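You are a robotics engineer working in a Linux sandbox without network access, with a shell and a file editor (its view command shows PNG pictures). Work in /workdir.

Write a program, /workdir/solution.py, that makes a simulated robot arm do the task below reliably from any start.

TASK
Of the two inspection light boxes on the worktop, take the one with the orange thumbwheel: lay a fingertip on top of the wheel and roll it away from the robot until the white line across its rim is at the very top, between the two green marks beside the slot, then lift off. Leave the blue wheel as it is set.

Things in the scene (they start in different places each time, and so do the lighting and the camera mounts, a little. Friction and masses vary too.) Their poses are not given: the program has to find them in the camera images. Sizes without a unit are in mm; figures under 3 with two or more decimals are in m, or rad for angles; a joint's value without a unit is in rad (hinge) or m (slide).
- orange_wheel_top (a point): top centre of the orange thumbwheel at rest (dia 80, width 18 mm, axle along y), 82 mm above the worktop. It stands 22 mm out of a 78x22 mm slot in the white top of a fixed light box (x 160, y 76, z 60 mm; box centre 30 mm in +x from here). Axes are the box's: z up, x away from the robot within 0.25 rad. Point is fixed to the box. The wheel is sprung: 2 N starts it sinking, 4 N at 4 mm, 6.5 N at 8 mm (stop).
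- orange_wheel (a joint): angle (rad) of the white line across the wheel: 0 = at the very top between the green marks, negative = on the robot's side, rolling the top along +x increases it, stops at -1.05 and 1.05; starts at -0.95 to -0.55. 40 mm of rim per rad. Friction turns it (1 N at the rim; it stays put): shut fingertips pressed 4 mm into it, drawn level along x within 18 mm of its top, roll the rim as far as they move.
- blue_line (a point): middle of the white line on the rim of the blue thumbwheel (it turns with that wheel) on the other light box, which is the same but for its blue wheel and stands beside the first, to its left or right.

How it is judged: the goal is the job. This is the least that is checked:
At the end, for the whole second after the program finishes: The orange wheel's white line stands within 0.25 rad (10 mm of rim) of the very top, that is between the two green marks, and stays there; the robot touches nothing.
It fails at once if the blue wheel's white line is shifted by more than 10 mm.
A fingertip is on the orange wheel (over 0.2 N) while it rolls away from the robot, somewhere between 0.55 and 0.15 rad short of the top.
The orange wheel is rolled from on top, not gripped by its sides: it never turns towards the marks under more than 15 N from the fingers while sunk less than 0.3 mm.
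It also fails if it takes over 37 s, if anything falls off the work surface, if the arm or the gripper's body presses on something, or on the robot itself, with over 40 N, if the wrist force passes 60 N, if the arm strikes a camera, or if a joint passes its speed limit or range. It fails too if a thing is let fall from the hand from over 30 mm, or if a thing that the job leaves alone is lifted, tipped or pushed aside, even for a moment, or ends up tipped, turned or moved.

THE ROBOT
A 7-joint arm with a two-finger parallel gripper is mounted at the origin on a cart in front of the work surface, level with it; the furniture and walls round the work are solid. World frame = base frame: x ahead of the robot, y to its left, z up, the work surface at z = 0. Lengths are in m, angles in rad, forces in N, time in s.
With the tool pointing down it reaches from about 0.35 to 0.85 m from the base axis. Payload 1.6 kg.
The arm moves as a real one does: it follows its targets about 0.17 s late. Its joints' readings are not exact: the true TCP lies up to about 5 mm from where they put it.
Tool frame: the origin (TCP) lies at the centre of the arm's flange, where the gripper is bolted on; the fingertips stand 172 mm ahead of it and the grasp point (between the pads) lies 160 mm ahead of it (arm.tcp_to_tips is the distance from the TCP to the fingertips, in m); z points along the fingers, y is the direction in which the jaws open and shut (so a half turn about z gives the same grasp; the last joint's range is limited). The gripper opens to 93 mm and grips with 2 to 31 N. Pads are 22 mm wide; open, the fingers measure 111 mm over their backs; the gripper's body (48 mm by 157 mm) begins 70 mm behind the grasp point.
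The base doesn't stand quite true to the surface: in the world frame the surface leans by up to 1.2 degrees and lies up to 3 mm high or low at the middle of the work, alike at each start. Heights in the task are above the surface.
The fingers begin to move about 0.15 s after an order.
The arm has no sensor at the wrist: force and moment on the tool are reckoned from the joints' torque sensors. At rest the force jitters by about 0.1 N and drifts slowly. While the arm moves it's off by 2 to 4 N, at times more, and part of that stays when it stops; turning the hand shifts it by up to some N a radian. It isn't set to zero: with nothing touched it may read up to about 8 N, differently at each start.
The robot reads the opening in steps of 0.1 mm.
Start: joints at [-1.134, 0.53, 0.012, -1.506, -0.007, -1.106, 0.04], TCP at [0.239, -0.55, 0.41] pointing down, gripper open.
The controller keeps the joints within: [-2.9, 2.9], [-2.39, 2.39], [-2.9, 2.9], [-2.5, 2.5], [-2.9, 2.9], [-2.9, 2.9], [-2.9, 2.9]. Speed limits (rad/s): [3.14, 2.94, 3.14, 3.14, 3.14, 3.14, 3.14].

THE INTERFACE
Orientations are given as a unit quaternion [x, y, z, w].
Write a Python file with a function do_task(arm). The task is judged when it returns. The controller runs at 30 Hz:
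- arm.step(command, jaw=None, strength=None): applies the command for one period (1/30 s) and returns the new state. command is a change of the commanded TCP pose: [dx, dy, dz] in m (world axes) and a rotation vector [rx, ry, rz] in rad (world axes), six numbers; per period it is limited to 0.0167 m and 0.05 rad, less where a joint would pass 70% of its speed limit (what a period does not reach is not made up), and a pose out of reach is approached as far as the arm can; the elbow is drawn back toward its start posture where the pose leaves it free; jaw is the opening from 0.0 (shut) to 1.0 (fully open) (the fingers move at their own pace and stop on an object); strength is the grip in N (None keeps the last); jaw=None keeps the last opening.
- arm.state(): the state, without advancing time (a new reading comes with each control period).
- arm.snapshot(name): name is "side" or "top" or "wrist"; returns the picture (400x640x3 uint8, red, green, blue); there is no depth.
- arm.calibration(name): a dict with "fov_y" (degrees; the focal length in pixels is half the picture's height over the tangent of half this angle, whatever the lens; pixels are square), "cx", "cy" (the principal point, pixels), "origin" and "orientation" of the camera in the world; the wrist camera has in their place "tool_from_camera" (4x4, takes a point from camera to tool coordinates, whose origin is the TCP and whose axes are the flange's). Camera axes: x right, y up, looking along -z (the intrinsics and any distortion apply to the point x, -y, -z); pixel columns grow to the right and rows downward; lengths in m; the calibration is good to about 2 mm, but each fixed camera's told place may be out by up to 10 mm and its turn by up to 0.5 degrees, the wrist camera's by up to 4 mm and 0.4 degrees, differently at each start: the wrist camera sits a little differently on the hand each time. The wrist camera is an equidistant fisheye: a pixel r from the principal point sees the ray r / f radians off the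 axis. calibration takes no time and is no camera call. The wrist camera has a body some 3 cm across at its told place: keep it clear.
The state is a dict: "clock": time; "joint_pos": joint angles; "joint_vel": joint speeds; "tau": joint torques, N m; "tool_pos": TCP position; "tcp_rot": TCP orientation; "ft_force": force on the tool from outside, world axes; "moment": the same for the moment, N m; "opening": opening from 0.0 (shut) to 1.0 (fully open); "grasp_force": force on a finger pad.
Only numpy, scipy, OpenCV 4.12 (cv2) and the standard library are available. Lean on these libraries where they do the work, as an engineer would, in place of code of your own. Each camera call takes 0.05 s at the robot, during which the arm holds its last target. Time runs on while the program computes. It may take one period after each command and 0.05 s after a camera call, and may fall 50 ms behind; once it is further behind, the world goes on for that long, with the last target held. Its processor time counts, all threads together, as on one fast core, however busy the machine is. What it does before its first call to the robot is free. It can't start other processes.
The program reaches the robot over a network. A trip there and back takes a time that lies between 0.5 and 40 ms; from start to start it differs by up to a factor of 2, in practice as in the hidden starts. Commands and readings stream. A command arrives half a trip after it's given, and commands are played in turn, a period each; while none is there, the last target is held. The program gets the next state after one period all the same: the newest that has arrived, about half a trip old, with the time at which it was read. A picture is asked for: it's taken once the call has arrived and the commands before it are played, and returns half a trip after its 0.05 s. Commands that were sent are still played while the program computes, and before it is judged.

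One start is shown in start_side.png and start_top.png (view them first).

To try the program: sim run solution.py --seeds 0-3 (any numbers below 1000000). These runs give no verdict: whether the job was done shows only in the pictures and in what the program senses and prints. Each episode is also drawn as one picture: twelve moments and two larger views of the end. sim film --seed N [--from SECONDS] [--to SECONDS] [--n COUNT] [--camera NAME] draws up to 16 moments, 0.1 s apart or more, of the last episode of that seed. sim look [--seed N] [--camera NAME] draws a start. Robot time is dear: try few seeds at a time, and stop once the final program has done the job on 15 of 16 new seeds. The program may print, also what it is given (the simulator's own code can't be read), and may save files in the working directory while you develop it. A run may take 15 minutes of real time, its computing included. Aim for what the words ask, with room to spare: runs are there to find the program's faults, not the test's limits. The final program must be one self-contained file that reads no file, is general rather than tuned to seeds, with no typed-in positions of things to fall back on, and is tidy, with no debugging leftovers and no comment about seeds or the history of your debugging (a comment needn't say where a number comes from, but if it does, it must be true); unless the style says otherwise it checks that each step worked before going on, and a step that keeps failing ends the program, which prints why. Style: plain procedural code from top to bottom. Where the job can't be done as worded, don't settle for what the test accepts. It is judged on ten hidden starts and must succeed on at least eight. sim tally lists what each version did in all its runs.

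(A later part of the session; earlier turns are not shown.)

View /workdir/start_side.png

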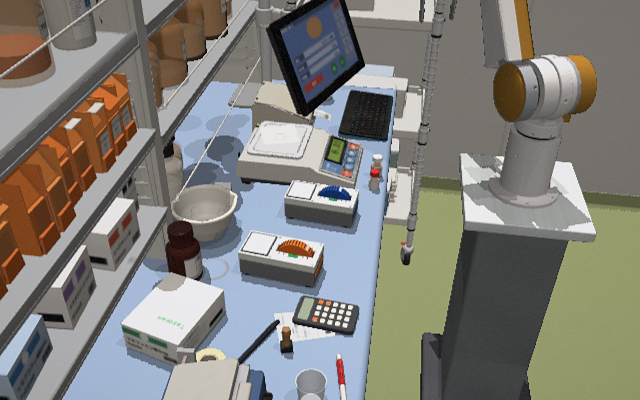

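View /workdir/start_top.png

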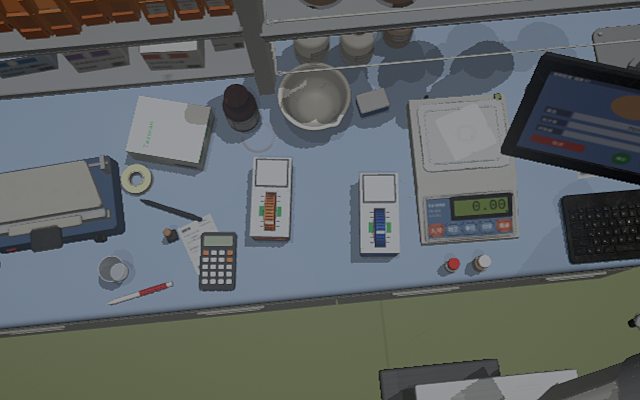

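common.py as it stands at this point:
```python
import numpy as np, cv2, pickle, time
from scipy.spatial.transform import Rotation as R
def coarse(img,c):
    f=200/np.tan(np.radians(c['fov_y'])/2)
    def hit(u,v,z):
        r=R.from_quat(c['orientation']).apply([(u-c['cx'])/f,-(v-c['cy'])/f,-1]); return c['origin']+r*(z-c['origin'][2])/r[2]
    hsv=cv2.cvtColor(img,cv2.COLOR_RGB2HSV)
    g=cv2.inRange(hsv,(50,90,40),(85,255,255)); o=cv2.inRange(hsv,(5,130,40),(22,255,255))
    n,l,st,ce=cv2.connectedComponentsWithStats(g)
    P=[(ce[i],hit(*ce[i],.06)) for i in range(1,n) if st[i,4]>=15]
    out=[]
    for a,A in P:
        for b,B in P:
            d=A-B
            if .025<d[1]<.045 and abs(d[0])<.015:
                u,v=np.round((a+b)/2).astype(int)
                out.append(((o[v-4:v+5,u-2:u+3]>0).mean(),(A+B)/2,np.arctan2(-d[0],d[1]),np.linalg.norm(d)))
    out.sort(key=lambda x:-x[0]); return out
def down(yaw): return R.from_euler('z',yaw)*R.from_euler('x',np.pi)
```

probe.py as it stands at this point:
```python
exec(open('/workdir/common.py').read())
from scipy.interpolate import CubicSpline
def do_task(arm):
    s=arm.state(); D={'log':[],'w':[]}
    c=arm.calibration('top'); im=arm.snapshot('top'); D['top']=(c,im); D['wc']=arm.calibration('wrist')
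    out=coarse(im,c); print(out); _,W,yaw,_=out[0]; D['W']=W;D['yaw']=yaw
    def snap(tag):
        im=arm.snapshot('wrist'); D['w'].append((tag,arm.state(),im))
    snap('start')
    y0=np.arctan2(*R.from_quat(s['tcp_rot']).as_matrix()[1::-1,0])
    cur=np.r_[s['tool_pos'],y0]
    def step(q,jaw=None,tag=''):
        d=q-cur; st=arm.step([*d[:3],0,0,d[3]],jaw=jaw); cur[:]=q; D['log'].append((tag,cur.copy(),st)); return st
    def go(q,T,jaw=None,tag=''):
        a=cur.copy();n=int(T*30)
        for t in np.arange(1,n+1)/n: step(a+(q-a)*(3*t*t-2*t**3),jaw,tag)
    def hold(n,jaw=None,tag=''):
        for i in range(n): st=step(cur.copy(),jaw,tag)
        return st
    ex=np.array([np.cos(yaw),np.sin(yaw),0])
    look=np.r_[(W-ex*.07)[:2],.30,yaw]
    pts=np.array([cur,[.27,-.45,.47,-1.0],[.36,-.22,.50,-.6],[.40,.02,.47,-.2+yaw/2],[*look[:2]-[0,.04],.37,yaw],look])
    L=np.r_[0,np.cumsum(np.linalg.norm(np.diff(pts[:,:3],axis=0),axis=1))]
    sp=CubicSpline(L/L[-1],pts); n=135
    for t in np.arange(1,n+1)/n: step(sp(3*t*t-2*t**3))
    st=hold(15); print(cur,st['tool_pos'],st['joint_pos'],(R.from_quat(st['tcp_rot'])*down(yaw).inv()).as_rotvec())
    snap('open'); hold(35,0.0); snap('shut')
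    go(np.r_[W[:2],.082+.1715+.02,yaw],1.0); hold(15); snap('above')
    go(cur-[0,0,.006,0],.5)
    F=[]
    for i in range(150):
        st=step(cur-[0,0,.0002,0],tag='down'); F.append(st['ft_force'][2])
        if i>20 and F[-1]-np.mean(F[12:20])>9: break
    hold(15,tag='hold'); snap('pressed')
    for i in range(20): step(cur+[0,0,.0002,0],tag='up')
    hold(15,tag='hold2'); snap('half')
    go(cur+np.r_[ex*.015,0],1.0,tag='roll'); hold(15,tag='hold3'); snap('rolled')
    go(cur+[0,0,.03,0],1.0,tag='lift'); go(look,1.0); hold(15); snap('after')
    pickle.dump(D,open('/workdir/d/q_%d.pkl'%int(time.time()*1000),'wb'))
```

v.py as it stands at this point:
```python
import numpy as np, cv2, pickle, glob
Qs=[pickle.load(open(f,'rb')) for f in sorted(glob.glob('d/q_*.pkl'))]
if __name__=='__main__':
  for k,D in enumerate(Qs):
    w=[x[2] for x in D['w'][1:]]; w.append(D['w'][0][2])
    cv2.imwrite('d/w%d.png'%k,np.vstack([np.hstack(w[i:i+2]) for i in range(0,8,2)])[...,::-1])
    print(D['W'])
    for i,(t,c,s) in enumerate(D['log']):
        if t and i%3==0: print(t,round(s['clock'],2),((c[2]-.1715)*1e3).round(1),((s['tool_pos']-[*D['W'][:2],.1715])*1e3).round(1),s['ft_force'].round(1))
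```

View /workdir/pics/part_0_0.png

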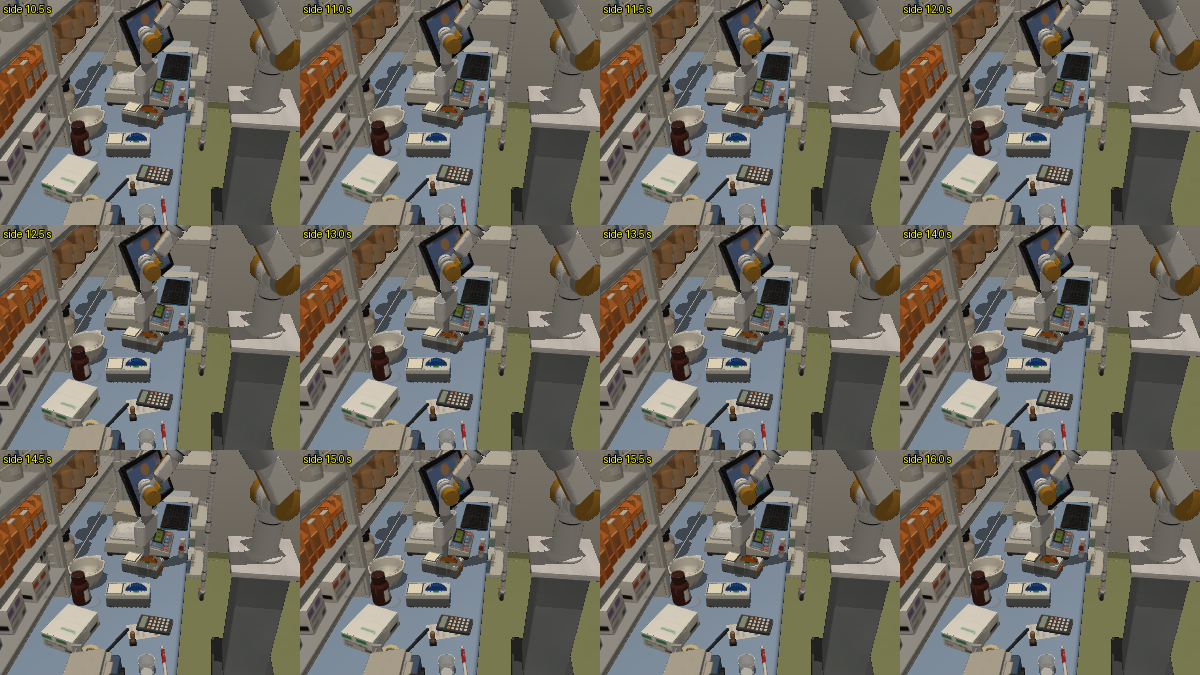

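```bash
cd /workdir; cat >> common.py <<'E'
def project(cal, T, P):
    p=(P-T[:3,3])@T[:3,:3]*[1,-1,-1];f=200/np.tan(np.radians(cal['fov_y'])/2)
    r=np.hypot(p[...,0],p[...,1]);k=f*np.arctan2(r,p[...,2])/r
    return np.stack([cal['cx']+k*p[...,0],cal['cy']+k*p[...,1]],-1).astype('f4')
def fine(im,cal,s,W,yaw):
    T=np.eye(4);T[:3,:3]=R.from_quat(s['tcp_rot']).as_matrix();T[:3,3]=s['tool_pos'];T=T@cal['tool_from_camera']
    res=.0005; Rz=R.from_euler('z',yaw).as_matrix()
    a=np.arange(-.05,.05,res);X,Y=np.meshgrid(a,a)
    P=np.stack([X,Y,0*X],-1)@Rz.T+W
    v=cv2.remap(im,project(cal,T,P),None,cv2.INTER_LINEAR)
    g=cv2.inRange(cv2.cvtColor(v,cv2.COLOR_RGB2HSV),(45,50,30),(85,255,255))
    n,l,st,ce=cv2.connectedComponentsWithStats(g)
    i=1+np.argsort(-st[1:,4])[:2]; m=[P[l==k].mean(0) for k in i]; m.sort(key=lambda p:p[1])
    d=m[1]-m[0]; k=.035/np.linalg.norm(d); o=T[:3,3]
    W=o+((m[0]+m[1])/2-o)*k; yaw=np.arctan2(-d[0],d[1]); Rz=R.from_euler('z',yaw).as_matrix()
    th=np.arange(-1.05,1.051,.01);A,Y=np.meshgrid(th,np.linspace(-.006,.006,9))
    P=np.stack([.04*np.sin(A),Y,.04*np.cos(A)-.018],-1)@Rz.T+W
    rim=cv2.remap(im,project(cal,T,P),None,cv2.INTER_LINEAR).mean(0)
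    w=rim[:,2]**2/rim[:,0]; w=np.convolve(w,np.ones(9)/9,'same')
    return W,yaw,th[w.argmax()],w.max(),np.median(w),st[i,4]/4
E
python3 -c "
from v import *; from common import *
for D in Qs:
  for i in (1,2,7): print(fine(D['w'][i][2],D['wc'],D['w'][i][1],D['W'],D['yaw']))"
python3 - <<'E'
s=open('/workdir/probe.py').read()
a=s.index("    st=hold(15); print"); b=s.index("    pickle.dump")
s=s[:a]+'''    hold(12)
    def see(tag):
        nonlocal W,yaw,ex
        snap(tag); _,st,im=D['w'][-1]; r=fine(im,D['wc'],st,W,yaw); print(round(st['clock'],1),tag,r); W,yaw=r[:2]; ex=np.array([np.cos(yaw),np.sin(yaw),0])
    def at(x,h): return np.r_[W+ex*x+[0,0,.022+.1715+h],yaw]
    see('first'); go(at(-.073,.03),.6); hold(12); see('second'); D['W2']=W
    go(at(0,.008),1.0); go(at(0,.006),.3); 
    F=[]
    for i in range(150):
        st=step(cur-[0,0,.00015,0],tag='down'); F.append(st['ft_force'][2])
        if i>10 and F[-1]-np.median(F[:10])>10: break
    zs=st['tool_pos'][2]-at(0,0)[2]; print('stop',zs)
    hold(12,tag='hold'); snap('pressed'); go(at(0,.008),.6,tag='up')
    for dz in (.0015,-.0003):
        go(at(-.008,.008),.8); go(at(-.008,zs+dz),1.0,tag='press'); hold(10,tag='hold'); snap('p')
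        go(at(.008,zs+dz),1.5,tag='roll'); hold(10,tag='hold'); snap('r'); go(at(.008,.01),.6,tag='lift'); go(at(-.073,.03),1.0); hold(12); see('after')
'''+s[b:]
s=s.replace("step(sp(3*t*t-2*t**3))","step(sp(3*t*t-2*t**3),0.0)")
open('/workdir/probe.py','w').write(s)
E
mkdir -p d/old; mv d/q_* d/old; sim run probe.py --seeds 1-2; sed -i "s/D\['W'\]\[:2\],.1715/D['W2'][:2],.1715+.022+D['W2'][2]/; s/c\[2\]-.1715/c[2]-.1935-D['W2'][2]/" v.py; python3 v.py
```

```text
(array([0.48914819, 0.20208525, 0.0554675 ]), np.float64(-0.2374546707755871), np.float64(-0.5699999999999996), np.float64(171.49454868472057), np.float64(5.7992791871327825), array([175.  , 171.25]))
(array([0.48920197, 0.20210155, 0.05544933]), np.float64(-0.22779574977854594), np.float64(-0.5699999999999996), np.float64(172.50808857765642), np.float64(5.564570074339698), array([175. , 173.5]))
(array([0.48909694, 0.20209924, 0.05567283]), np.float64(-0.2413229894786662), np.float64(-0.4299999999999995), np.float64(176.08352024534287), np.float64(5.808081243671097), array([170.75, 170.25]))
(array([0.45440633, 0.36387954, 0.05576218]), np.float64(0.22959550619130353), np.float64(-0.94), np.float64(143.3123802438696), np.float64(30.730440215665855), array([183.25, 175.25]))
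(array([0.45444662, 0.36384685, 0.05615863]), np.float64(0.2310412457609648), np.float64(-0.94), np.float64(144.447426525333), np.float64(31.581354387620102), array([183.25, 174.5 ]))
(array([0.4543324 , 0.36385107, 0.05568838]), np.float64(0.22968223632226467), np.float64(-0.6399999999999997), np.float64(158.51823147904895), np.float64(32.23074967529145), array([182.5, 177. ]))
seed 1: ran (24.59 s, 0.06 s of it while the program computed)
  peaks (forces smoothed over 0.04 s; joint_speed as a share of its limit): {'wrist_N': 12.66, 'joint_speed': 0.21}
  printed:
    [(np.float64(1.0), array([0.45264079, 0.37693848, 0.06      ]), np.float64(0.2242897338299224), np.float64(0.03451640191513464)), (np.float64(0.0), array([0.47353356, 0.24545263, 0.06      ]), np.float64(-0.03623521934014952), np.float64(0.03477997830395981))]
    5.1 first (array([0.45445402, 0.36388711, 0.05582877]), np.float64(0.23173812325003676), np.float64(-0.94), np.float64(144.56993664870473), np.float64(31.316306983845564), array([182.75, 177.25]))
    6.2 second (array([0.45458371, 0.36412195, 0.05603924]), np.float64(0.23142238232366338), np.float64(-0.9299999999999999), np.float64(144.05250247293873), np.float64(28.180773410726637), array([185.25, 181.25]))
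    stop -0.00216339528903306
    17.0 after (array([0.45436247, 0.36386084, 0.05670481]), np.float64(0.23270490981963962), np.float64(-0.5299999999999996), np.float64(165.0003658548251), np.float64(29.76395236125659), array([185.5, 180.5]))
    23.2 after (array([0.45421994, 0.36379589, 0.05722114]), np.float64(0.2353478640470364), np.float64(-0.13999999999999924), np.float64(183.62828075503936), np.float64(31.039839466132985), array([185.5, 173.5]))
seed 2: ran (24.37 s)
  peaks (forces smoothed over 0.04 s; joint_speed as a share of its limit): {'wrist_N': 18.7, 'joint_speed': 0.17}
  printed:
    [(np.float64(1.0), array([0.46274037, 0.20755425, 0.06      ]), np.float64(-0.22275511612229112), np.float64(0.034797318062513356)), (np.float64(0.0), array([0.50087129, 0.40106549, 0.06      ]), np.float64(-0.23833207586532942), np.float64(0.03511834518189932))]
    5.1 first (array([0.44704761, 0.20194576, 0.05393947]), np.float64(-0.19728368101137322), np.float64(-0.6899999999999997), np.float64(161.114811263196), np.float64(3.796229718956199), array([165.  , 164.75]))
    6.2 second (array([0.44733296, 0.20212446, 0.05411182]), np.float64(-0.19833157802018844), np.float64(-0.6799999999999997), np.float64(163.09399630636324), np.float64(5.287690080541625), array([179.25, 178.5 ]))
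    stop -0.0016981034222530722
    16.9 after (array([0.44701361, 0.20197257, 0.05426665]), np.float64(-0.1993997202382804), np.float64(-0.26999999999999935), np.float64(182.50500131169332), np.float64(5.073704479696431), array([178.25, 177.  ]))
    23.1 after (array([0.44701292, 0.20197027, 0.05441015]), np.float64(-0.19937828539572275), np.float64(0.11000000000000099), np.float64(195.82910999719888), np.float64(4.887187524823391), array([166.5 , 166.25]))
seed 1 drawn, picture: /workdir/pics/film_8_1.png
seed 2 drawn, picture: /workdir/pics/film_8_2.png
2 run
[0.45264079 0.37693848 0.06      ]
down 7.56 5.9 [ 0.1 -0.9  7.5] [-0.5  3.3 -0.3]
down 7.66 5.4 [-0.  -0.5  6.8] [ 0.5  3.  -0.5]
down 7.76 5.0 [-0.1 -0.2  6.1] [1.5 3.1 0.5]
down 7.86 4.5 [-0.1 -0.1  5.5] [1.5 3.  0.4]
down 7.96 4.1 [-0.1 -0.1  5. ] [2.  2.5 0.6]
down 8.06 3.6 [-0.1 -0.1  4.6] [2.  2.8 0.9]
down 8.16 3.2 [-0.1 -0.   4.1] [2.5 3.2 1.2]
down 8.26 2.7 [-0.1 -0.   3.6] [1.9 3.2 1.1]
down 8.36 2.3 [-0.  -0.   3.2] [1.9 2.6 1.2]
down 8.46 1.8 [-0.  -0.   2.7] [1.7 3.1 1. ]
down 8.56 1.4 [-0.  -0.   2.3] [1.6 3.1 1.3]
down 8.66 0.9 [-0.  -0.   1.8] [1.4 3.3 1.2]
down 8.76 0.5 [-0.  -0.   1.4] [1.5 3.4 1.1]
down 8.86 0.0 [-0.  -0.   0.9] [1.2 3.5 1.6]
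down 8.96 -0.4 [-0.  -0.   0.5] [0.7 3.6 2.5]
down 9.06 -0.9 [ 0.  -0.   0.2] [1.  3.4 2.8]
down 9.16 -1.3 [-0.  -0.  -0.3] [1.1 2.6 3.4]
down 9.26 -1.8 [-0.  -0.  -0.7] [0.9 3.2 3.6]
down 9.36 -2.2 [-0.  -0.  -1.2] [0.8 3.4 3.8]
down 9.46 -2.7 [ 0.   0.  -1.7] [0.9 3.2 4.2]
down 9.56 -3.1 [ 0.   0.  -1.9] [0.4 3.  7. ]
down 9.66 -3.6 [ 0.1  0.  -2.1] [-0.2  2.8  9.4]
hold 9.76 -3.7 [ 0.1  0.1 -2.3] [-0.9  2.8 11.7]
hold 9.86 -3.7 [ 0.1  0.1 -2.4] [-1.7  2.4 13.1]
hold 9.96 -3.7 [ 0.1  0.1 -2.4] [-2.   2.3 13.3]
hold 10.06 -3.7 [ 0.1  0.1 -2.4] [-2.   2.3 13.3]
up 10.24 -3.3 [ 0.1  0.1 -2.5] [-2.1  2.1 13.4]
up 10.34 -1.5 [ 0.1  0.1 -2.4] [-2.   1.9 12.9]
up 10.44 1.1 [ 0.1  0.1 -2.3] [-0.9  2.5 10.4]
up 10.54 4.1 [ 0.1  0.1 -1.6] [1.  3.9 2.8]
up 10.64 6.5 [0.1 0.  0.5] [2.1 3.7 0.2]
up 10.74 7.9 [-0.1 -0.1  3.4] [ 2.9  3.1 -1.7]
press 11.64 7.9 [-7.2 -1.7  8.1] [ 4.3  3.2 -1.6]
press 11.74 7.4 [-7.7 -1.8  8.1] [ 4.3  3.  -2. ]
press 11.84 6.5 [-7.7 -1.8  8.1] [ 3.9  2.6 -2. ]
press 11.94 5.4 [-7.7 -1.8  7.9] [ 4.   2.5 -1.9]
press 12.04 4.1 [-7.7 -1.8  7. ] [ 3.8  2.2 -1.4]
press 12.14 2.8 [-7.8 -1.9  5.5] [ 3.3  2.4 -0.9]
press 12.24 1.6 [-7.8 -1.9  4. ] [ 2.8  3.3 -0.4]
press 12.34 0.5 [-7.8 -1.9  2.7] [2.8 2.7 0.2]
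press 12.44 -0.2 [-7.8 -1.9  1.5] [1.9 2.5 1. ]
press 12.54 -0.6 [-7.8 -1.9  0.5] [1.9 3.2 1.4]
hold 12.64 -0.7 [-7.8 -1.9 -0.1] [1.4 3.9 3.3]
hold 12.74 -0.7 [-7.8 -1.9 -0.4] [1.1 3.8 3.6]
hold 12.84 -0.7 [-7.8 -1.9 -0.4] [1.2 3.9 3.4]
roll 13.03 -0.7 [-7.9 -1.9 -0.6] [1.5 3.9 3.6]
roll 13.12 -0.7 [-7.9 -2.  -0.7] [1.7 4.  3.6]
roll 13.22 -0.7 [-7.9 -2.  -0.8] [1.5 4.1 3.6]
roll 13.32 -0.7 [-7.7 -1.9 -0.8] [1.1 4.1 3.6]
roll 13.43 -0.7 [-7.3 -1.7 -0.9] [0.5 3.2 3.7]
roll 13.53 -0.7 [-6.4 -1.2 -0.9] [0.8 3.  3.5]
roll 13.62 -0.7 [-5.1 -0.9 -0.8] [0.3 2.5 2. ]
roll 13.72 -0.7 [-3.5 -0.6 -0.7] [0.  3.6 1.2]
roll 13.82 -0.7 [-1.8 -0.4 -0.6] [1.  4.  0.1]
roll 13.93 -0.7 [-0.1 -0.1 -0.6] [-0.3  4.4 -0.7]
roll 14.03 -0.7 [ 1.5  0.2 -0.5] [-0.2  4.2  0. ]
roll 14.12 -0.7 [ 2.9  0.6 -0.6] [-0.4  4.2  0.7]
roll 14.22 -0.7 [ 4.3  0.9 -0.6] [0.7 4.4 0.9]
roll 14.32 -0.7 [ 5.5  1.2 -0.6] [-0.4  3.9  0.8]
roll 14.43 -0.7 [ 6.5  1.4 -0.6] [-0.7  3.8  0.3]
hold 14.53 -0.7 [ 7.2  1.6 -0.6] [-1.1  3.8  0.1]
hold 14.62 -0.7 [ 7.6  1.7 -0.6] [-0.6  4.   0.2]
hold 14.72 -0.7 [ 7.6  1.8 -0.7] [-0.5  3.8  0.4]
hold 14.82 -0.7 [ 7.7  1.8 -0.6] [-0.5  3.7  0.4]
lift 15.01 0.1 [ 7.8  1.8 -0.6] [-0.7  3.7  0.3]
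lift 15.11 2.1 [ 7.8  1.8 -0.6] [-0.8  3.6  0.5]
lift 15.21 4.7 [ 7.9  1.7 -0.2] [-0.3  4.3 -0.4]
lift 15.31 7.2 [8.  1.6 1.6] [ 0.7  4.5 -3.4]
lift 15.41 9.2 [8.1 1.4 4.4] [ 1.8  4.1 -2.9]
lift 15.51 10.0 [8.  1.6 7.3] [ 2.5  2.9 -3.1]
press 17.89 8.4 [-11.3  -3.1   9.1] [ 1.9  4.6 -0.5]
press 17.99 7.6 [-8.9 -2.6  8.4] [ 0.1  3.8 -0.9]
press 18.09 6.4 [-8.6 -2.4  8.5] [ 0.1  3.8 -1. ]
press 18.19 5.0 [-8.5 -2.2  8.2] [ 0.5  3.2 -0.2]
press 18.29 3.4 [-8.2 -2.   6.9] [ 1.2  2.7 -0.5]
press 18.39 1.9 [-8.  -1.8  5.3] [0.8 3.  0.7]
press 18.49 0.5 [-7.7 -1.7  3.7] [0.3 3.1 0.2]
press 18.59 -0.7 [-7.8 -1.9  2.1] [ 1.2  3.3 -0.4]
press 18.69 -1.5 [-7.9 -2.   0.6] [2.  3.2 0.2]
press 18.79 -1.8 [-7.9 -2.  -0.5] [1.9 2.8 1.1]
hold 18.89 -1.8 [-7.9 -2.  -1.1] [1.9 2.4 1.8]
hold 18.99 -1.8 [-7.9 -2.  -1.4] [2.3 1.9 2.2]
hold 19.09 -1.8 [-7.9 -2.1 -1.5] [2.4 1.6 2.1]
roll 19.27 -1.8 [-8.  -2.1 -1.6] [2.6 1.6 2.1]
roll 19.38 -1.8 [-8.  -2.1 -1.7] [2.9 1.7 2.2]
roll 19.48 -1.8 [-8.  -2.1 -1.8] [2.9 1.7 2.2]
roll 19.57 -1.8 [-7.8 -2.2 -2. ] [2.3 2.2 2.2]
roll 19.68 -1.8 [-7.3 -2.  -2.1] [0.1 2.  2.7]
roll 19.77 -1.8 [-6.1 -1.7 -2.1] [-0.1  1.4  1.4]
roll 19.88 -1.8 [-4.6 -1.4 -2. ] [-0.1  1.   0.7]
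roll 19.98 -1.8 [-3.  -1.  -1.9] [-0.5  1.4  1.5]
roll 20.07 -1.8 [-1.5 -0.6 -1.8] [-1.5  1.5  1.3]
roll 20.18 -1.8 [-0.  -0.3 -1.8] [-1.5  2.3  2.1]
roll 20.27 -1.8 [ 1.5  0.1 -1.8] [-1.9  1.9  2.1]
roll 20.38 -1.8 [ 2.9  0.5 -1.7] [-2.2  2.9  1.9]
roll 20.48 -1.8 [ 4.2  0.8 -1.7] [-1.8  2.   2.5]
roll 20.57 -1.8 [ 5.3  1.  -1.7] [-1.9  1.6  3.7]
roll 20.68 -1.8 [ 6.2  1.3 -1.7] [-2.   0.7  4.8]
hold 20.77 -1.8 [ 6.9  1.4 -1.7] [-2.8  0.8  5.2]
hold 20.88 -1.8 [ 7.2  1.5 -1.7] [-2.6  0.5  4.6]
hold 20.98 -1.8 [ 7.3  1.5 -1.7] [-2.5  0.7  4.6]
lift 21.16 -1.7 [ 7.3  1.5 -1.7] [-2.6  0.6  4.6]
lift 21.26 -0.2 [ 7.3  1.5 -1.7] [-2.5  0.7  4.6]
lift 21.36 2.4 [ 7.4  1.5 -1.6] [-1.9  1.   3.3]
lift 21.46 5.5 [ 7.6  1.6 -0.7] [-0.4  2.4  1.1]
lift 21.56 8.3 [7.7 1.5 1.8] [ 2.7  2.9 -1.3]
lift 21.66 10.2 [7.7 1.4 5.2] [ 1.7  2.8 -1.9]
[0.46274037 0.20755425 0.06      ]
down 7.55 5.8 [-0.2 -0.7  7.5] [-2.3  1.7 -4.3]
down 7.65 5.4 [-0.2 -0.4  6.7] [-2.1  1.5 -4.5]
down 7.75 5.0 [-0.2 -0.2  6. ] [-1.3  1.1 -4.8]
down 7.85 4.5 [-0.1 -0.1  5.5] [-1.6  1.4 -4.7]
down 7.95 4.1 [-0.1 -0.1  5. ] [-1.4  0.7 -4.4]
down 8.05 3.6 [-0.1 -0.   4.5] [-0.7  1.  -4.1]
down 8.15 3.2 [-0.1 -0.   4.1] [-1.   0.9 -3.7]
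down 8.25 2.7 [-0.1 -0.   3.6] [-1.2  1.1 -3.7]
down 8.35 2.3 [-0.  -0.   3.2] [-1.   0.9 -3.8]
down 8.45 1.8 [-0.  -0.   2.7] [-0.1  0.8 -3.9]
down 8.55 1.4 [-0.  -0.   2.3] [-0.4  0.4 -4.1]
down 8.65 0.9 [-0.  -0.   1.8] [-0.3 -0.  -3.8]
down 8.75 0.5 [-0.  -0.   1.4] [-0.2 -0.  -4.3]
down 8.85 0.0 [-0. -0.  1.] [-0.3 -0.1 -2.3]
down 8.95 -0.4 [-0.  -0.   0.6] [ 0.1  0.  -2.6]
down 9.05 -0.9 [-0.  -0.   0.1] [-0.1 -0.1 -2. ]
down 9.15 -1.3 [-0.  -0.  -0.3] [-0.2 -0.3 -1.8]
down 9.25 -1.8 [-0.  -0.  -0.8] [-0.2 -0.4 -1.8]
down 9.35 -2.2 [ 0.  -0.  -1.2] [-0.6 -0.2  0.6]
down 9.45 -2.7 [ 0.1 -0.  -1.5] [-1.7 -0.5  3.5]
down 9.55 -3.2 [ 0.1 -0.  -1.7] [-2.6 -0.8  6.2]
hold 9.65 -3.2 [ 0.1  0.  -1.9] [-3.2 -0.7  9.3]
hold 9.75 -3.2 [ 0.1  0.  -2. ] [-3.6 -0.6 10.7]
hold 9.85 -3.2 [ 0.1  0.  -2.1] [-3.8 -0.7 10.6]
hold 9.95 -3.2 [ 0.1  0.  -2.1] [-3.9 -0.6 10.5]
up 10.13 -2.3 [ 0.1  0.  -2.1] [-4.  -0.8 10.7]
up 10.23 -0.3 [ 0.1  0.  -2. ] [-3.7 -1.   9.3]
up 10.33 2.4 [ 0.1  0.  -1.7] [-1.9 -0.5  3.2]
up 10.43 5.1 [ 0.1  0.  -0.6] [-0.1 -0.8 -2.5]
up 10.53 7.2 [ 0.  -0.   1.9] [-0.7 -0.6 -5.6]
up 10.63 8.0 [-0.1 -0.1  4.7] [ 0.3 -0.2 -6.4]
press 11.53 7.8 [-7.4  1.5  8.1] [ 0.8 -0.7 -4.3]
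press 11.63 7.1 [-7.8  1.6  8.1] [ 0.6 -0.2 -4.6]
press 11.73 6.2 [-7.8  1.6  8.1] [ 0.9 -0.5 -4.4]
press 11.83 5.1 [-7.8  1.6  7.6] [ 1.2 -0.4 -3.7]
press 11.93 3.9 [-7.8  1.5  6.5] [ 0.6 -0.2 -3.2]
press 12.03 2.7 [-7.9  1.5  5.1] [ 1.6 -0.6 -3.1]
press 12.13 1.6 [-7.9  1.5  3.8] [ 0.9  0.1 -4.1]
press 12.23 0.7 [-7.9  1.5  2.6] [ 1.2  0.1 -3.6]
press 12.33 0.0 [-7.9  1.5  1.5] [ 1.3 -0.1 -3.6]
press 12.43 -0.2 [-7.9  1.5  0.7] [ 0.8 -0.3 -2.8]
hold 12.53 -0.2 [-7.9  1.5  0.2] [ 0.7 -0.3 -1.9]
hold 12.63 -0.2 [-7.9  1.5  0. ] [ 0.5 -0.5 -1.9]
hold 12.73 -0.2 [-7.9  1.5 -0. ] [ 0.7 -0.4 -1.8]
roll 12.92 -0.2 [-8.   1.5 -0.2] [ 0.7 -0.4 -1.7]
roll 13.02 -0.2 [-8.   1.5 -0.2] [ 0.9 -0.2 -1.7]
roll 13.12 -0.2 [-8.   1.4 -0.3] [ 0.4 -0.2 -1.7]
roll 13.22 -0.2 [-7.7  1.4 -0.3] [-0.7 -0.3 -1.7]
roll 13.32 -0.2 [-7.2  1.6 -0.4] [-1.4 -0.4 -1.4]
roll 13.42 -0.2 [-6.1  1.5 -0.4] [-2.1 -1.5 -1.8]
roll 13.52 -0.2 [-4.5  1.1 -0.3] [-3.2 -0.6 -1.7]
roll 13.62 -0.2 [-2.9  0.7 -0.2] [-2.1  0.4 -2.6]
roll 13.72 -0.2 [-1.3  0.3 -0.2] [-1.8  0.5 -3.2]
roll 13.82 -0.2 [ 0.4 -0.1 -0.2] [-1.   0.4 -3.2]
roll 13.92 -0.2 [ 1.9 -0.4 -0.1] [-0.6  0.4 -3.5]
roll 14.02 -0.2 [ 3.4 -0.8 -0.1] [-1.9  0.4 -4.1]
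roll 14.12 -0.2 [ 4.7 -1.  -0.1] [-1.7  1.2 -3.8]
roll 14.22 -0.2 [ 5.9 -1.3 -0.1] [-0.9  1.4 -3.4]
roll 14.32 -0.2 [ 6.8 -1.4 -0.2] [-1.2  1.9 -3.1]
hold 14.42 -0.2 [ 7.4 -1.5 -0.2] [-1.1  1.4 -2.9]
hold 14.52 -0.2 [ 7.6 -1.5 -0.2] [-1.2  1.1 -3. ]
hold 14.62 -0.2 [ 7.7 -1.6 -0.2] [-1.2  1.6 -2.8]
lift 14.8 -0.1 [ 7.9 -1.7 -0.1] [-1.2  1.8 -3.5]
lift 14.9 1.1 [ 8.  -1.8 -0.1] [-1.1  1.9 -3.3]
lift 15.0 3.2 [ 8.  -1.8 -0. ] [-0.9  2.8 -3.3]
lift 15.1 5.7 [ 8.1 -1.8  0.8] [-1.2  3.2 -4.2]
lift 15.2 8.1 [ 7.9 -2.   2.9] [-1.3  1.3 -5.8]
lift 15.3 9.7 [ 7.8 -2.   5.7] [ 0.1  1.5 -6.3]
press 17.68 8.1 [-15.4   2.7  10.2] [-0.8  0.9 -4.5]
press 17.78 7.7 [-10.3   1.6   8.4] [-2.1  1.3 -3.9]
press 17.88 6.8 [-8.9  1.3  8. ] [-2.   0.9 -4.2]
press 17.98 5.6 [-8.8  1.4  8. ] [-2.1  1.  -4. ]
press 18.08 4.1 [-8.5  1.6  7.3] [-1.5  0.7 -3.1]
press 18.18 2.7 [-8.2  1.7  5.9] [-0.9  1.4 -2.7]
press 18.28 1.2 [-7.8  1.7  4.4] [-0.2  1.7 -2. ]
press 18.38 -0.1 [-7.8  1.7  2.8] [-0.4  2.2 -1.8]
press 18.48 -1.1 [-8.   1.5  1.3] [-0.9  1.7 -2.4]
press 18.58 -1.7 [-8.   1.5  0.1] [-1.1  2.2 -1.4]
hold 18.68 -1.8 [-8.   1.5 -0.8] [-0.2  1.2 -0.9]
hold 18.78 -1.8 [-8.   1.5 -1.4] [-0.6  1.9 -0.7]
hold 18.88 -1.8 [-8.1  1.5 -1.6] [-0.4  2.  -0.6]
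hold 18.98 -1.8 [-8.1  1.5 -1.6] [-0.5  2.2 -0.5]
roll 19.17 -1.8 [-8.1  1.5 -1.7] [-0.4  2.2 -0.6]
roll 19.27 -1.8 [-8.1  1.5 -1.8] [-0.3  2.3 -0.5]
roll 19.37 -1.8 [-8.1  1.4 -1.9] [-0.1  2.5 -0.5]
roll 19.47 -1.8 [-7.9  1.2 -2.1] [-0.4  3.8 -0.4]
roll 19.57 -1.8 [-7.2  1.1 -2.1] [-3.   4.2 -0.1]
roll 19.67 -1.8 [-6.1  0.9 -2.1] [-4.4  3.6  0.7]
roll 19.77 -1.8 [-4.7  0.6 -2. ] [-3.9  3.2  1.1]
roll 19.87 -1.8 [-3.3  0.4 -1.9] [-5.8  3.5  1.8]
roll 19.97 -1.8 [-2.   0.2 -1.9] [-5.8  4.6  2.4]
roll 20.07 -1.8 [-0.6 -0.1 -1.9] [-7.6  3.7  3.5]
roll 20.17 -1.8 [ 0.7 -0.3 -1.9] [-9.2  3.9  4.7]
roll 20.27 -1.8 [ 1.9 -0.5 -1.9] [-9.7  4.3  5.4]
roll 20.37 -1.8 [ 3.  -0.7 -1.8] [-10.6   4.1   6.5]
roll 20.47 -1.8 [ 3.9 -0.9 -1.8] [-11.3   4.2   8. ]
roll 20.57 -1.8 [ 4.7 -1.  -1.8] [-11.6   4.6   8. ]
hold 20.67 -1.8 [ 5.1 -1.1 -1.8] [-11.5   4.6   8.9]
hold 20.77 -1.8 [ 5.2 -1.1 -1.8] [-11.7   4.5   9. ]
hold 20.87 -1.8 [ 5.4 -1.1 -1.8] [-11.3   3.8   8.1]
lift 21.05 -1.4 [ 5.4 -1.1 -1.8] [-11.3   4.3   8.5]
lift 21.15 0.4 [ 5.4 -1.1 -1.8] [-11.3   4.2   8.4]
lift 21.25 3.2 [ 5.7 -1.1 -1.6] [-7.9  3.   2.9]
lift 21.35 6.1 [ 7.  -1.3 -0.2] [-1.7  1.2 -4.2]
lift 21.45 8.6 [ 7.4 -1.7  2.4] [-0.5  1.1 -6.5]
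lift 21.55 10.0 [ 7.6 -2.1  5.7] [-0.   0.9 -6. ]
```

```bash
cd /workdir; cat > solution.py <<'E'
"""Roll the orange thumbwheel until its white line stands between the green marks.

The top camera finds the box and the wrist camera measures it and the line. The shut
fingertips feel for the bottom of the wheel's travel, ease off it and roll the rim in
short level strokes, with a look at the line after each.

A pose is [x, y, z, yaw] of the TCP with the tool pointing down. A box is [x, y, z, yaw]
of the point midway between its green marks.
"""
import itertools

import cv2
import numpy as np
from scipy.interpolate import PchipInterpolator
from scipy.ndimage import uniform_filter1d
from scipy.spatial.transform import Rotation

RATE = 30                 # control periods per second
LAST_STROKE_AT = 29.0     # s; a stroke begun later might not end in time

BOX_HEIGHT = 0.060
WHEEL_RADIUS = 0.040
WHEEL_PROUD = 0.022       # top of the wheel above the top of the box
WHEEL_RANGE = 1.05
MARK_SPACING = 0.035      # between the centres of the two green marks
GREEN = (45, 60, 30), (85, 255, 255)      # OpenCV HSV bounds
ORANGE = (4, 110, 40), (24, 255, 255)

SWING_RADIUS = 0.42       # the hand crosses the bench drawn in and high
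SWING_HEIGHT = 0.49
LOOK_HEIGHT = 0.035       # fingertips above the wheel while looking
HOVER_HEIGHT = 0.009      # and before and after a stroke

FEEL_SPEED = 0.004
FEEL_DEPTH = 0.014        # give up this far below the top of the wheel
STOP_FORCE = 7.0          # more than the wheel's spring gives: the wheel has bottomed
EASE_OFF = 0.0015         # the wheel is braked when bottomed, so roll this much higher
JAM_FORCE = 15.0
MAX_STROKE = 0.020        # keeps the flat of the fingertips over the top of the wheel
STROKE_SPEED = 0.015
LINE_TOLERANCE = 0.08     # rad, about a third of the green marks' half length
TRIES = 3


# ---------------------------------------------------------------- seeing

def camera_model(arm, name):
    """Camera matrix, origin and rotation (OpenCV axes) of a camera in the world."""
    cal = arm.calibration(name)
    focal = 200 / np.tan(np.radians(cal["fov_y"]) / 2)
    matrix = np.array([[focal, 0, cal["cx"]], [0, focal, cal["cy"]], [0, 0, 1]])
    if name == "wrist":
        state = arm.state()
        tool = Rotation.from_quat(state["tcp_rot"]).as_matrix()
        mount = np.asarray(cal["tool_from_camera"])
        origin, turn = state["tool_pos"] + tool @ mount[:3, 3], tool @ mount[:3, :3]
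    else:
        origin = np.asarray(cal["origin"])
        turn = Rotation.from_quat(cal["orientation"]).as_matrix()
    return matrix, origin, turn * [1, -1, -1]


def find_box(image, camera, fisheye):
    """The box whose green marks have an orange wheel between them, or None."""
    matrix, origin, turn = camera
    hsv = cv2.cvtColor(image, cv2.COLOR_RGB2HSV)
    orange = cv2.inRange(hsv, *ORANGE)
    _, _, stats, centres = cv2.connectedComponentsWithStats(cv2.inRange(hsv, *GREEN))
    areas = stats[1:, cv2.CC_STAT_AREA]
    areas, centres = areas[areas >= 15], centres[1:][areas >= 15]
    if len(centres) < 2:
        return None

    undistort = cv2.fisheye.undistortPoints if fisheye else cv2.undistortPoints
    flat = undistort(centres[:, None], matrix, np.zeros(4))[:, 0]
    rays = np.c_[flat, np.ones(len(flat))] @ turn.T
    points = origin + rays * (BOX_HEIGHT - origin[2]) / rays[:, 2:]

    box, best_share = None, 0.15
    for left, right in itertools.permutations(range(len(points)), 2):
        across = points[left] - points[right]
        spacing, yaw = np.linalg.norm(across), np.arctan2(-across[0], across[1])
        if (abs(spacing - MARK_SPACING) > 0.005 or abs(yaw) > 0.45
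                or not 0.6 < areas[left] / areas[right] < 1 / 0.6):
            continue
        between = np.zeros_like(orange)
        cv2.circle(between, np.rint((centres[left] + centres[right]) / 2).astype(int),
                   round(np.linalg.norm(centres[left] - centres[right]) / 2), 255, -1)
        share = cv2.mean(orange, between)[0] / 255
        if share > best_share:
            middle = (points[left] + points[right]) / 2
            if fisheye:  # from close by, the marks' spacing also gives their distance
                middle = origin + (middle - origin) * MARK_SPACING / spacing
            box, best_share = np.r_[middle, yaw], share
    return box


def find_line(image, camera, box):
    """Angle of the white line on the wheel in a wrist picture, or None."""
    matrix, origin, turn = camera
    angles = np.linspace(-WHEEL_RANGE, WHEEL_RANGE, 211)
    angle, y = np.meshgrid(angles, np.linspace(-0.006, 0.006, 9))
    rim = np.c_[WHEEL_RADIUS * np.sin(angle.ravel()), y.ravel(),
                WHEEL_RADIUS * (np.cos(angle.ravel()) - 1) + WHEEL_PROUD]
    rim = (Rotation.from_euler("z", box[3]).apply(rim) + box[:3] - origin) @ turn
    pixels, _ = cv2.fisheye.projectPoints(rim[:, None], np.zeros(3), np.zeros(3),
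                                          matrix, np.zeros(4))
    pixels = pixels.reshape(*angle.shape, 2).astype(np.float32)
    red, _, blue = cv2.remap(image, pixels, None, cv2.INTER_LINEAR).mean(axis=0).T

    # The orange rim and its dark ribs hold little blue, in light or shade.
    whiteness = uniform_filter1d(blue ** 2 / (np.maximum(red, blue) + 1), 9)
    peak, floor = whiteness.argmax(), np.median(whiteness)
    if whiteness[peak] < 1.5 * floor + 10:
        return None
    line = (whiteness > (whiteness[peak] + floor) / 2) & (abs(angles - angles[peak]) < 0.15)
    return angles[line].mean()


# ---------------------------------------------------------------- moving
# `pose` is the commanded pose; these functions keep it up to date in place.

def step_to(arm, pose, target):
    change = target - pose
    pose[:] = target
    return arm.step([*change[:3], 0.0, 0.0, change[3]], jaw=0.0)


def ease(seconds):
    """Progress from 0 to 1, one value per period, starting and ending at rest."""
    t = np.linspace(0, 1, round(seconds * RATE) + 1)[1:]
    return t * t * (3 - 2 * t)


def move_to(arm, pose, target, seconds):
    start = pose.copy()
    for progress in ease(seconds):
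        step_to(arm, pose, start + progress * (target - start))


def settle(arm, pose, tolerance):
    """Wait for the arm to reach the commanded pose; returns whether it did."""
    for period in range(round(1.2 * RATE)):
        state = step_to(arm, pose, pose.copy())
        if period >= 9 and np.linalg.norm(state["tool_pos"] - pose[:3]) < tolerance:
            return True
    return False


def swing_to(arm, pose, target):
    """Carry the hand round the base to the target, clear of what stands on the bench."""
    start, end = ([np.hypot(x, y), np.arctan2(y, x), z, yaw] for x, y, z, yaw in (pose, target))
    knots = np.array([0.0, 0.3, 0.7, 1.0])
    route = np.add(start, np.outer(knots, np.subtract(end, start)))
    route[1:3, 0], route[1:3, 2] = SWING_RADIUS, SWING_HEIGHT
    for radius, bearing, z, yaw in PchipInterpolator(knots, route)(ease(4.5)):
        step_to(arm, pose, np.array([radius * np.cos(bearing), radius * np.sin(bearing), z, yaw]))


def over_wheel(arm, box, along, height):
    """Pose with the fingertips `along` the box's x and `height` above the wheel's top."""
    return box + [along * np.cos(box[3]), along * np.sin(box[3]),
                  WHEEL_PROUD + height + arm.tcp_to_tips, 0.0]


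def looking_pose(arm, box):
    """Pose with the wrist camera straight above the wheel."""
    ahead, aside = np.asarray(arm.calibration("wrist")["tool_from_camera"])[:2, 3]
    sideways = np.array([-np.sin(box[3]), np.cos(box[3]), 0.0, 0.0])
    return over_wheel(arm, box, -ahead, LOOK_HEIGHT) + aside * sideways


# ---------------------------------------------------------------- steps of the job

def survey(arm):
    """Rough place of the orange wheel's box from the top camera, or None."""
    for _ in range(TRIES):
        box = find_box(arm.snapshot("top"), camera_model(arm, "top"), fisheye=False)
        if box is not None:
            return box
    return None


def inspect(arm, pose, box):
    """Look from above the wheel; returns the box and the line's angle (None if unseen)."""
    for attempt in range(TRIES):
        move_to(arm, pose, looking_pose(arm, box) + [0, 0, 0.01 * attempt, 0], 0.8)
        settle(arm, pose, 0.001)
        image, camera = arm.snapshot("wrist"), camera_model(arm, "wrist")
        seen = find_box(image, camera, fisheye=True)
        if seen is not None:
            box, angle = seen, find_line(image, camera, seen)
            if angle is not None:
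                return box, angle
    return box, None


def feel_rolling_height(arm, pose):
    """From the hover, press until the wheel bottoms; returns the TCP height to roll at, or None."""
    lowest = pose[2] - HOVER_HEIGHT - FEEL_DEPTH
    forces = []
    while pose[2] > lowest:
        state = step_to(arm, pose, pose - [0, 0, FEEL_SPEED / RATE, 0])
        forces.append(state["ft_force"][2])
        if forces[-1] - np.median(forces) > STOP_FORCE:
            return state["tool_pos"][2] + EASE_OFF
    return None


def draw_level(arm, pose, box, length):
    """Draw the fingertips along the box's x; returns False if the wheel jams."""
    start, rest = pose.copy(), arm.state()["ft_force"]
    travel = length * np.array([np.cos(box[3]), np.sin(box[3]), 0.0, 0.0])
    for progress in ease(max(0.6, abs(length) / STROKE_SPEED)):
        state = step_to(arm, pose, start + progress * travel)
        if np.linalg.norm(state["ft_force"] - rest) > JAM_FORCE:
            return False
    settle(arm, pose, 0.0006)
    return True


def stroke(arm, pose, box, length, height):
    """Roll the rim by `length` at TCP `height` (None: feel for it first) and lift off.

    Returns the height rolled at, or None if the wheel was not felt or jammed.
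    """
    hover = over_wheel(arm, box, -length / 2, HOVER_HEIGHT)
    move_to(arm, pose, hover, 1.0)
    settle(arm, pose, 0.001)
    if height is None:
        height = feel_rolling_height(arm, pose)
        if height is not None:
            step_to(arm, pose, np.r_[pose[:2], height, pose[3]])
    else:
        move_to(arm, pose, np.r_[pose[:2], height, pose[3]], 0.8)
    if height is not None:
        settle(arm, pose, 0.0003)
        if not draw_level(arm, pose, box, length):
            height = None
    move_to(arm, pose, np.r_[pose[:2], hover[2] + 0.005, pose[3]], 0.6)
    return height


def do_task(arm):
    state = arm.state()
    tool_x = Rotation.from_quat(state["tcp_rot"]).apply([1, 0, 0])
    pose = np.r_[state["tool_pos"], np.arctan2(tool_x[1], tool_x[0])]

    box = survey(arm)
    if box is None:
        print("Stopped: the top camera shows no orange wheel between green marks.")
        return

    swing_to(arm, pose, looking_pose(arm, box) + [0, 0, 0.02, 0])
    if not settle(arm, pose, 0.003):
        print("Stopped: the hand did not arrive above the box.")
        return
    if arm.state()["opening"] > 0.05:
        print("Stopped: the fingers did not shut.")
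        return

    box, angle = inspect(arm, pose, box)
    height, failures = None, 0
    while angle is not None and abs(angle) > LINE_TOLERANCE:
        if failures == TRIES or arm.state()["clock"] > LAST_STROKE_AT:
            reason = "the wheel does not follow the fingers" if failures == TRIES else "out of time"
            print(f"Stopped: {reason}; the line is at {angle:+.2f} rad.")
            return
        rim_to_go = -angle * WHEEL_RADIUS
        length = rim_to_go / np.ceil(abs(rim_to_go) / MAX_STROKE)
        print(f"Line at {angle:+.2f} rad: rolling {1000 * length:+.1f} mm.")
        height = stroke(arm, pose, box, length, height)
        before = angle
        box, angle = inspect(arm, pose, box)
        if angle is not None and (angle - before) * WHEEL_RADIUS / length < 0.5:
            print("The wheel did not follow: its height will be felt anew.")
            height, failures = None, failures + 1

    if angle is None:
        print("Stopped: the wrist camera cannot make out the wheel's white line.")
    else:
        print(f"Done: the line is at {angle:+.2f} rad and the fingers are clear.")
E
cat > t.py <<'E'
import pickle,glob,numpy as np,solution as S
class A:
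    def __init__(s,c,st=None): s.c=c;s.s=st
    def calibration(s,n): return s.c
    def state(s): return s.s
for f in sorted(glob.glob('d/p_*')):
    c,im=pickle.load(open(f,'rb'))['top']; print(S.find_box(im,S.camera_model(A(c),'top'),False))
for f in sorted(glob.glob('d/old/q_*')+glob.glob('d/q_*')):
    D=pickle.load(open(f,'rb'))
    for t,st,im in D['w']:
        if t in('shut','after','first','second'):
            cam=S.camera_model(A(D['wc'],st),'wrist'); b=S.find_box(im,cam,True); print(t,b,S.find_line(im,cam,b))
E
python3 t.py
cat > logged.py <<'E'
exec(open('/workdir/solution.py').read())
import pickle,time
_do=do_task
class Spy:
    def __init__(s,a): s.a=a; s.log=[]; s.pics=[]; s.tcp_to_tips=a.tcp_to_tips; s.state=a.state; s.calibration=a.calibration
    def step(s,c,**k): st=s.a.step(c,**k); s.log.append((c,st)); return st
    def snapshot(s,n): im=s.a.snapshot(n); s.pics.append((n,s.a.calibration(n),s.a.state(),im)); return im
def do_task(arm):
    s=Spy(arm); _do(s); pickle.dump((s.log,s.pics),open('/workdir/d/r_%d.pkl'%int(time.time()*1000),'wb'))
E
sim run logged.py --seeds 3-6
```

```text
[0.45258702 0.37714415 0.06       0.209788  ]
[0.43529657 0.36338981 0.06       0.04037239]
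[ 0.46261548  0.20766976  0.06       -0.21642472]
[ 0.50055816  0.20480124  0.06       -0.25970557]
shut [ 0.48919935  0.202083    0.05656162 -0.23096142] -0.5700000000000001
after [ 0.4889846   0.20215273  0.0557969  -0.24093864] -0.43000000000000005
shut [0.45465484 0.36389638 0.0564538  0.23936682] -0.96
after [0.45433844 0.36377588 0.05538662 0.22888216] -0.6450000000000001
first [0.45439817 0.36385329 0.05556311 0.23124056] -0.96
second [0.45470991 0.3641404  0.05599336 0.22928061] -0.9649999999999999
after [0.45446169 0.36387686 0.05642545 0.23240848] -0.5400000000000001
after [0.45428742 0.36387492 0.05576665 0.2407028 ] -0.14000000000000004
first [ 0.44719016  0.20186988  0.05464307 -0.19162789] -0.6950000000000002
second [ 0.44745925  0.20203355  0.05306105 -0.20367982] -0.6950000000000002
after [ 0.44718128  0.20212017  0.05300149 -0.20174488] -0.28
after [ 0.44708921  0.20197573  0.05509858 -0.19580384] 0.10499999999999998
seed 3: ran (22.47 s)
  peaks (forces smoothed over 0.04 s; joint_speed as a share of its limit): {'wrist_N': 9.17, 'joint_speed': 0.16}
  printed:
    Line at -0.90 rad: rolling +18.1 mm.
    Line at -0.45 rad: rolling +18.0 mm.
    Done: the line is at +0.01 rad and the fingers are clear.
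seed 4: ran (20.31 s)
  peaks (forces smoothed over 0.04 s; joint_speed as a share of its limit): {'wrist_N': 7.04, 'joint_speed': 0.14}
  printed:
    Line at -0.73 rad: rolling +14.7 mm.
    Line at -0.36 rad: rolling +14.2 mm.
    Done: the line is at -0.01 rad and the fingers are clear.
seed 5: ran (20.81 s)
  peaks (forces smoothed over 0.04 s; joint_speed as a share of its limit): {'wrist_N': 8.81, 'joint_speed': 0.17}
  printed:
    Line at -0.55 rad: rolling +10.9 mm.
    Line at -0.27 rad: rolling +10.8 mm.
    Done: the line is at +0.00 rad and the fingers are clear.
seed 6: ran (22.37 s)
  peaks (forces smoothed over 0.04 s; joint_speed as a share of its limit): {'wrist_N': 9.35, 'joint_speed': 0.14}
  printed:
    Line at -0.91 rad: rolling +18.3 mm.
    Line at -0.44 rad: rolling +17.4 mm.
    Done: the line is at -0.01 rad and the fingers are clear.
seed 3 drawn, picture: /workdir/pics/film_12_3.png
seed 4 drawn, picture: /workdir/pics/film_12_4.png
seed 5 drawn, picture: /workdir/pics/film_12_5.png
seed 6 drawn, picture: /workdir/pics/film_12_6.png
4 run
```

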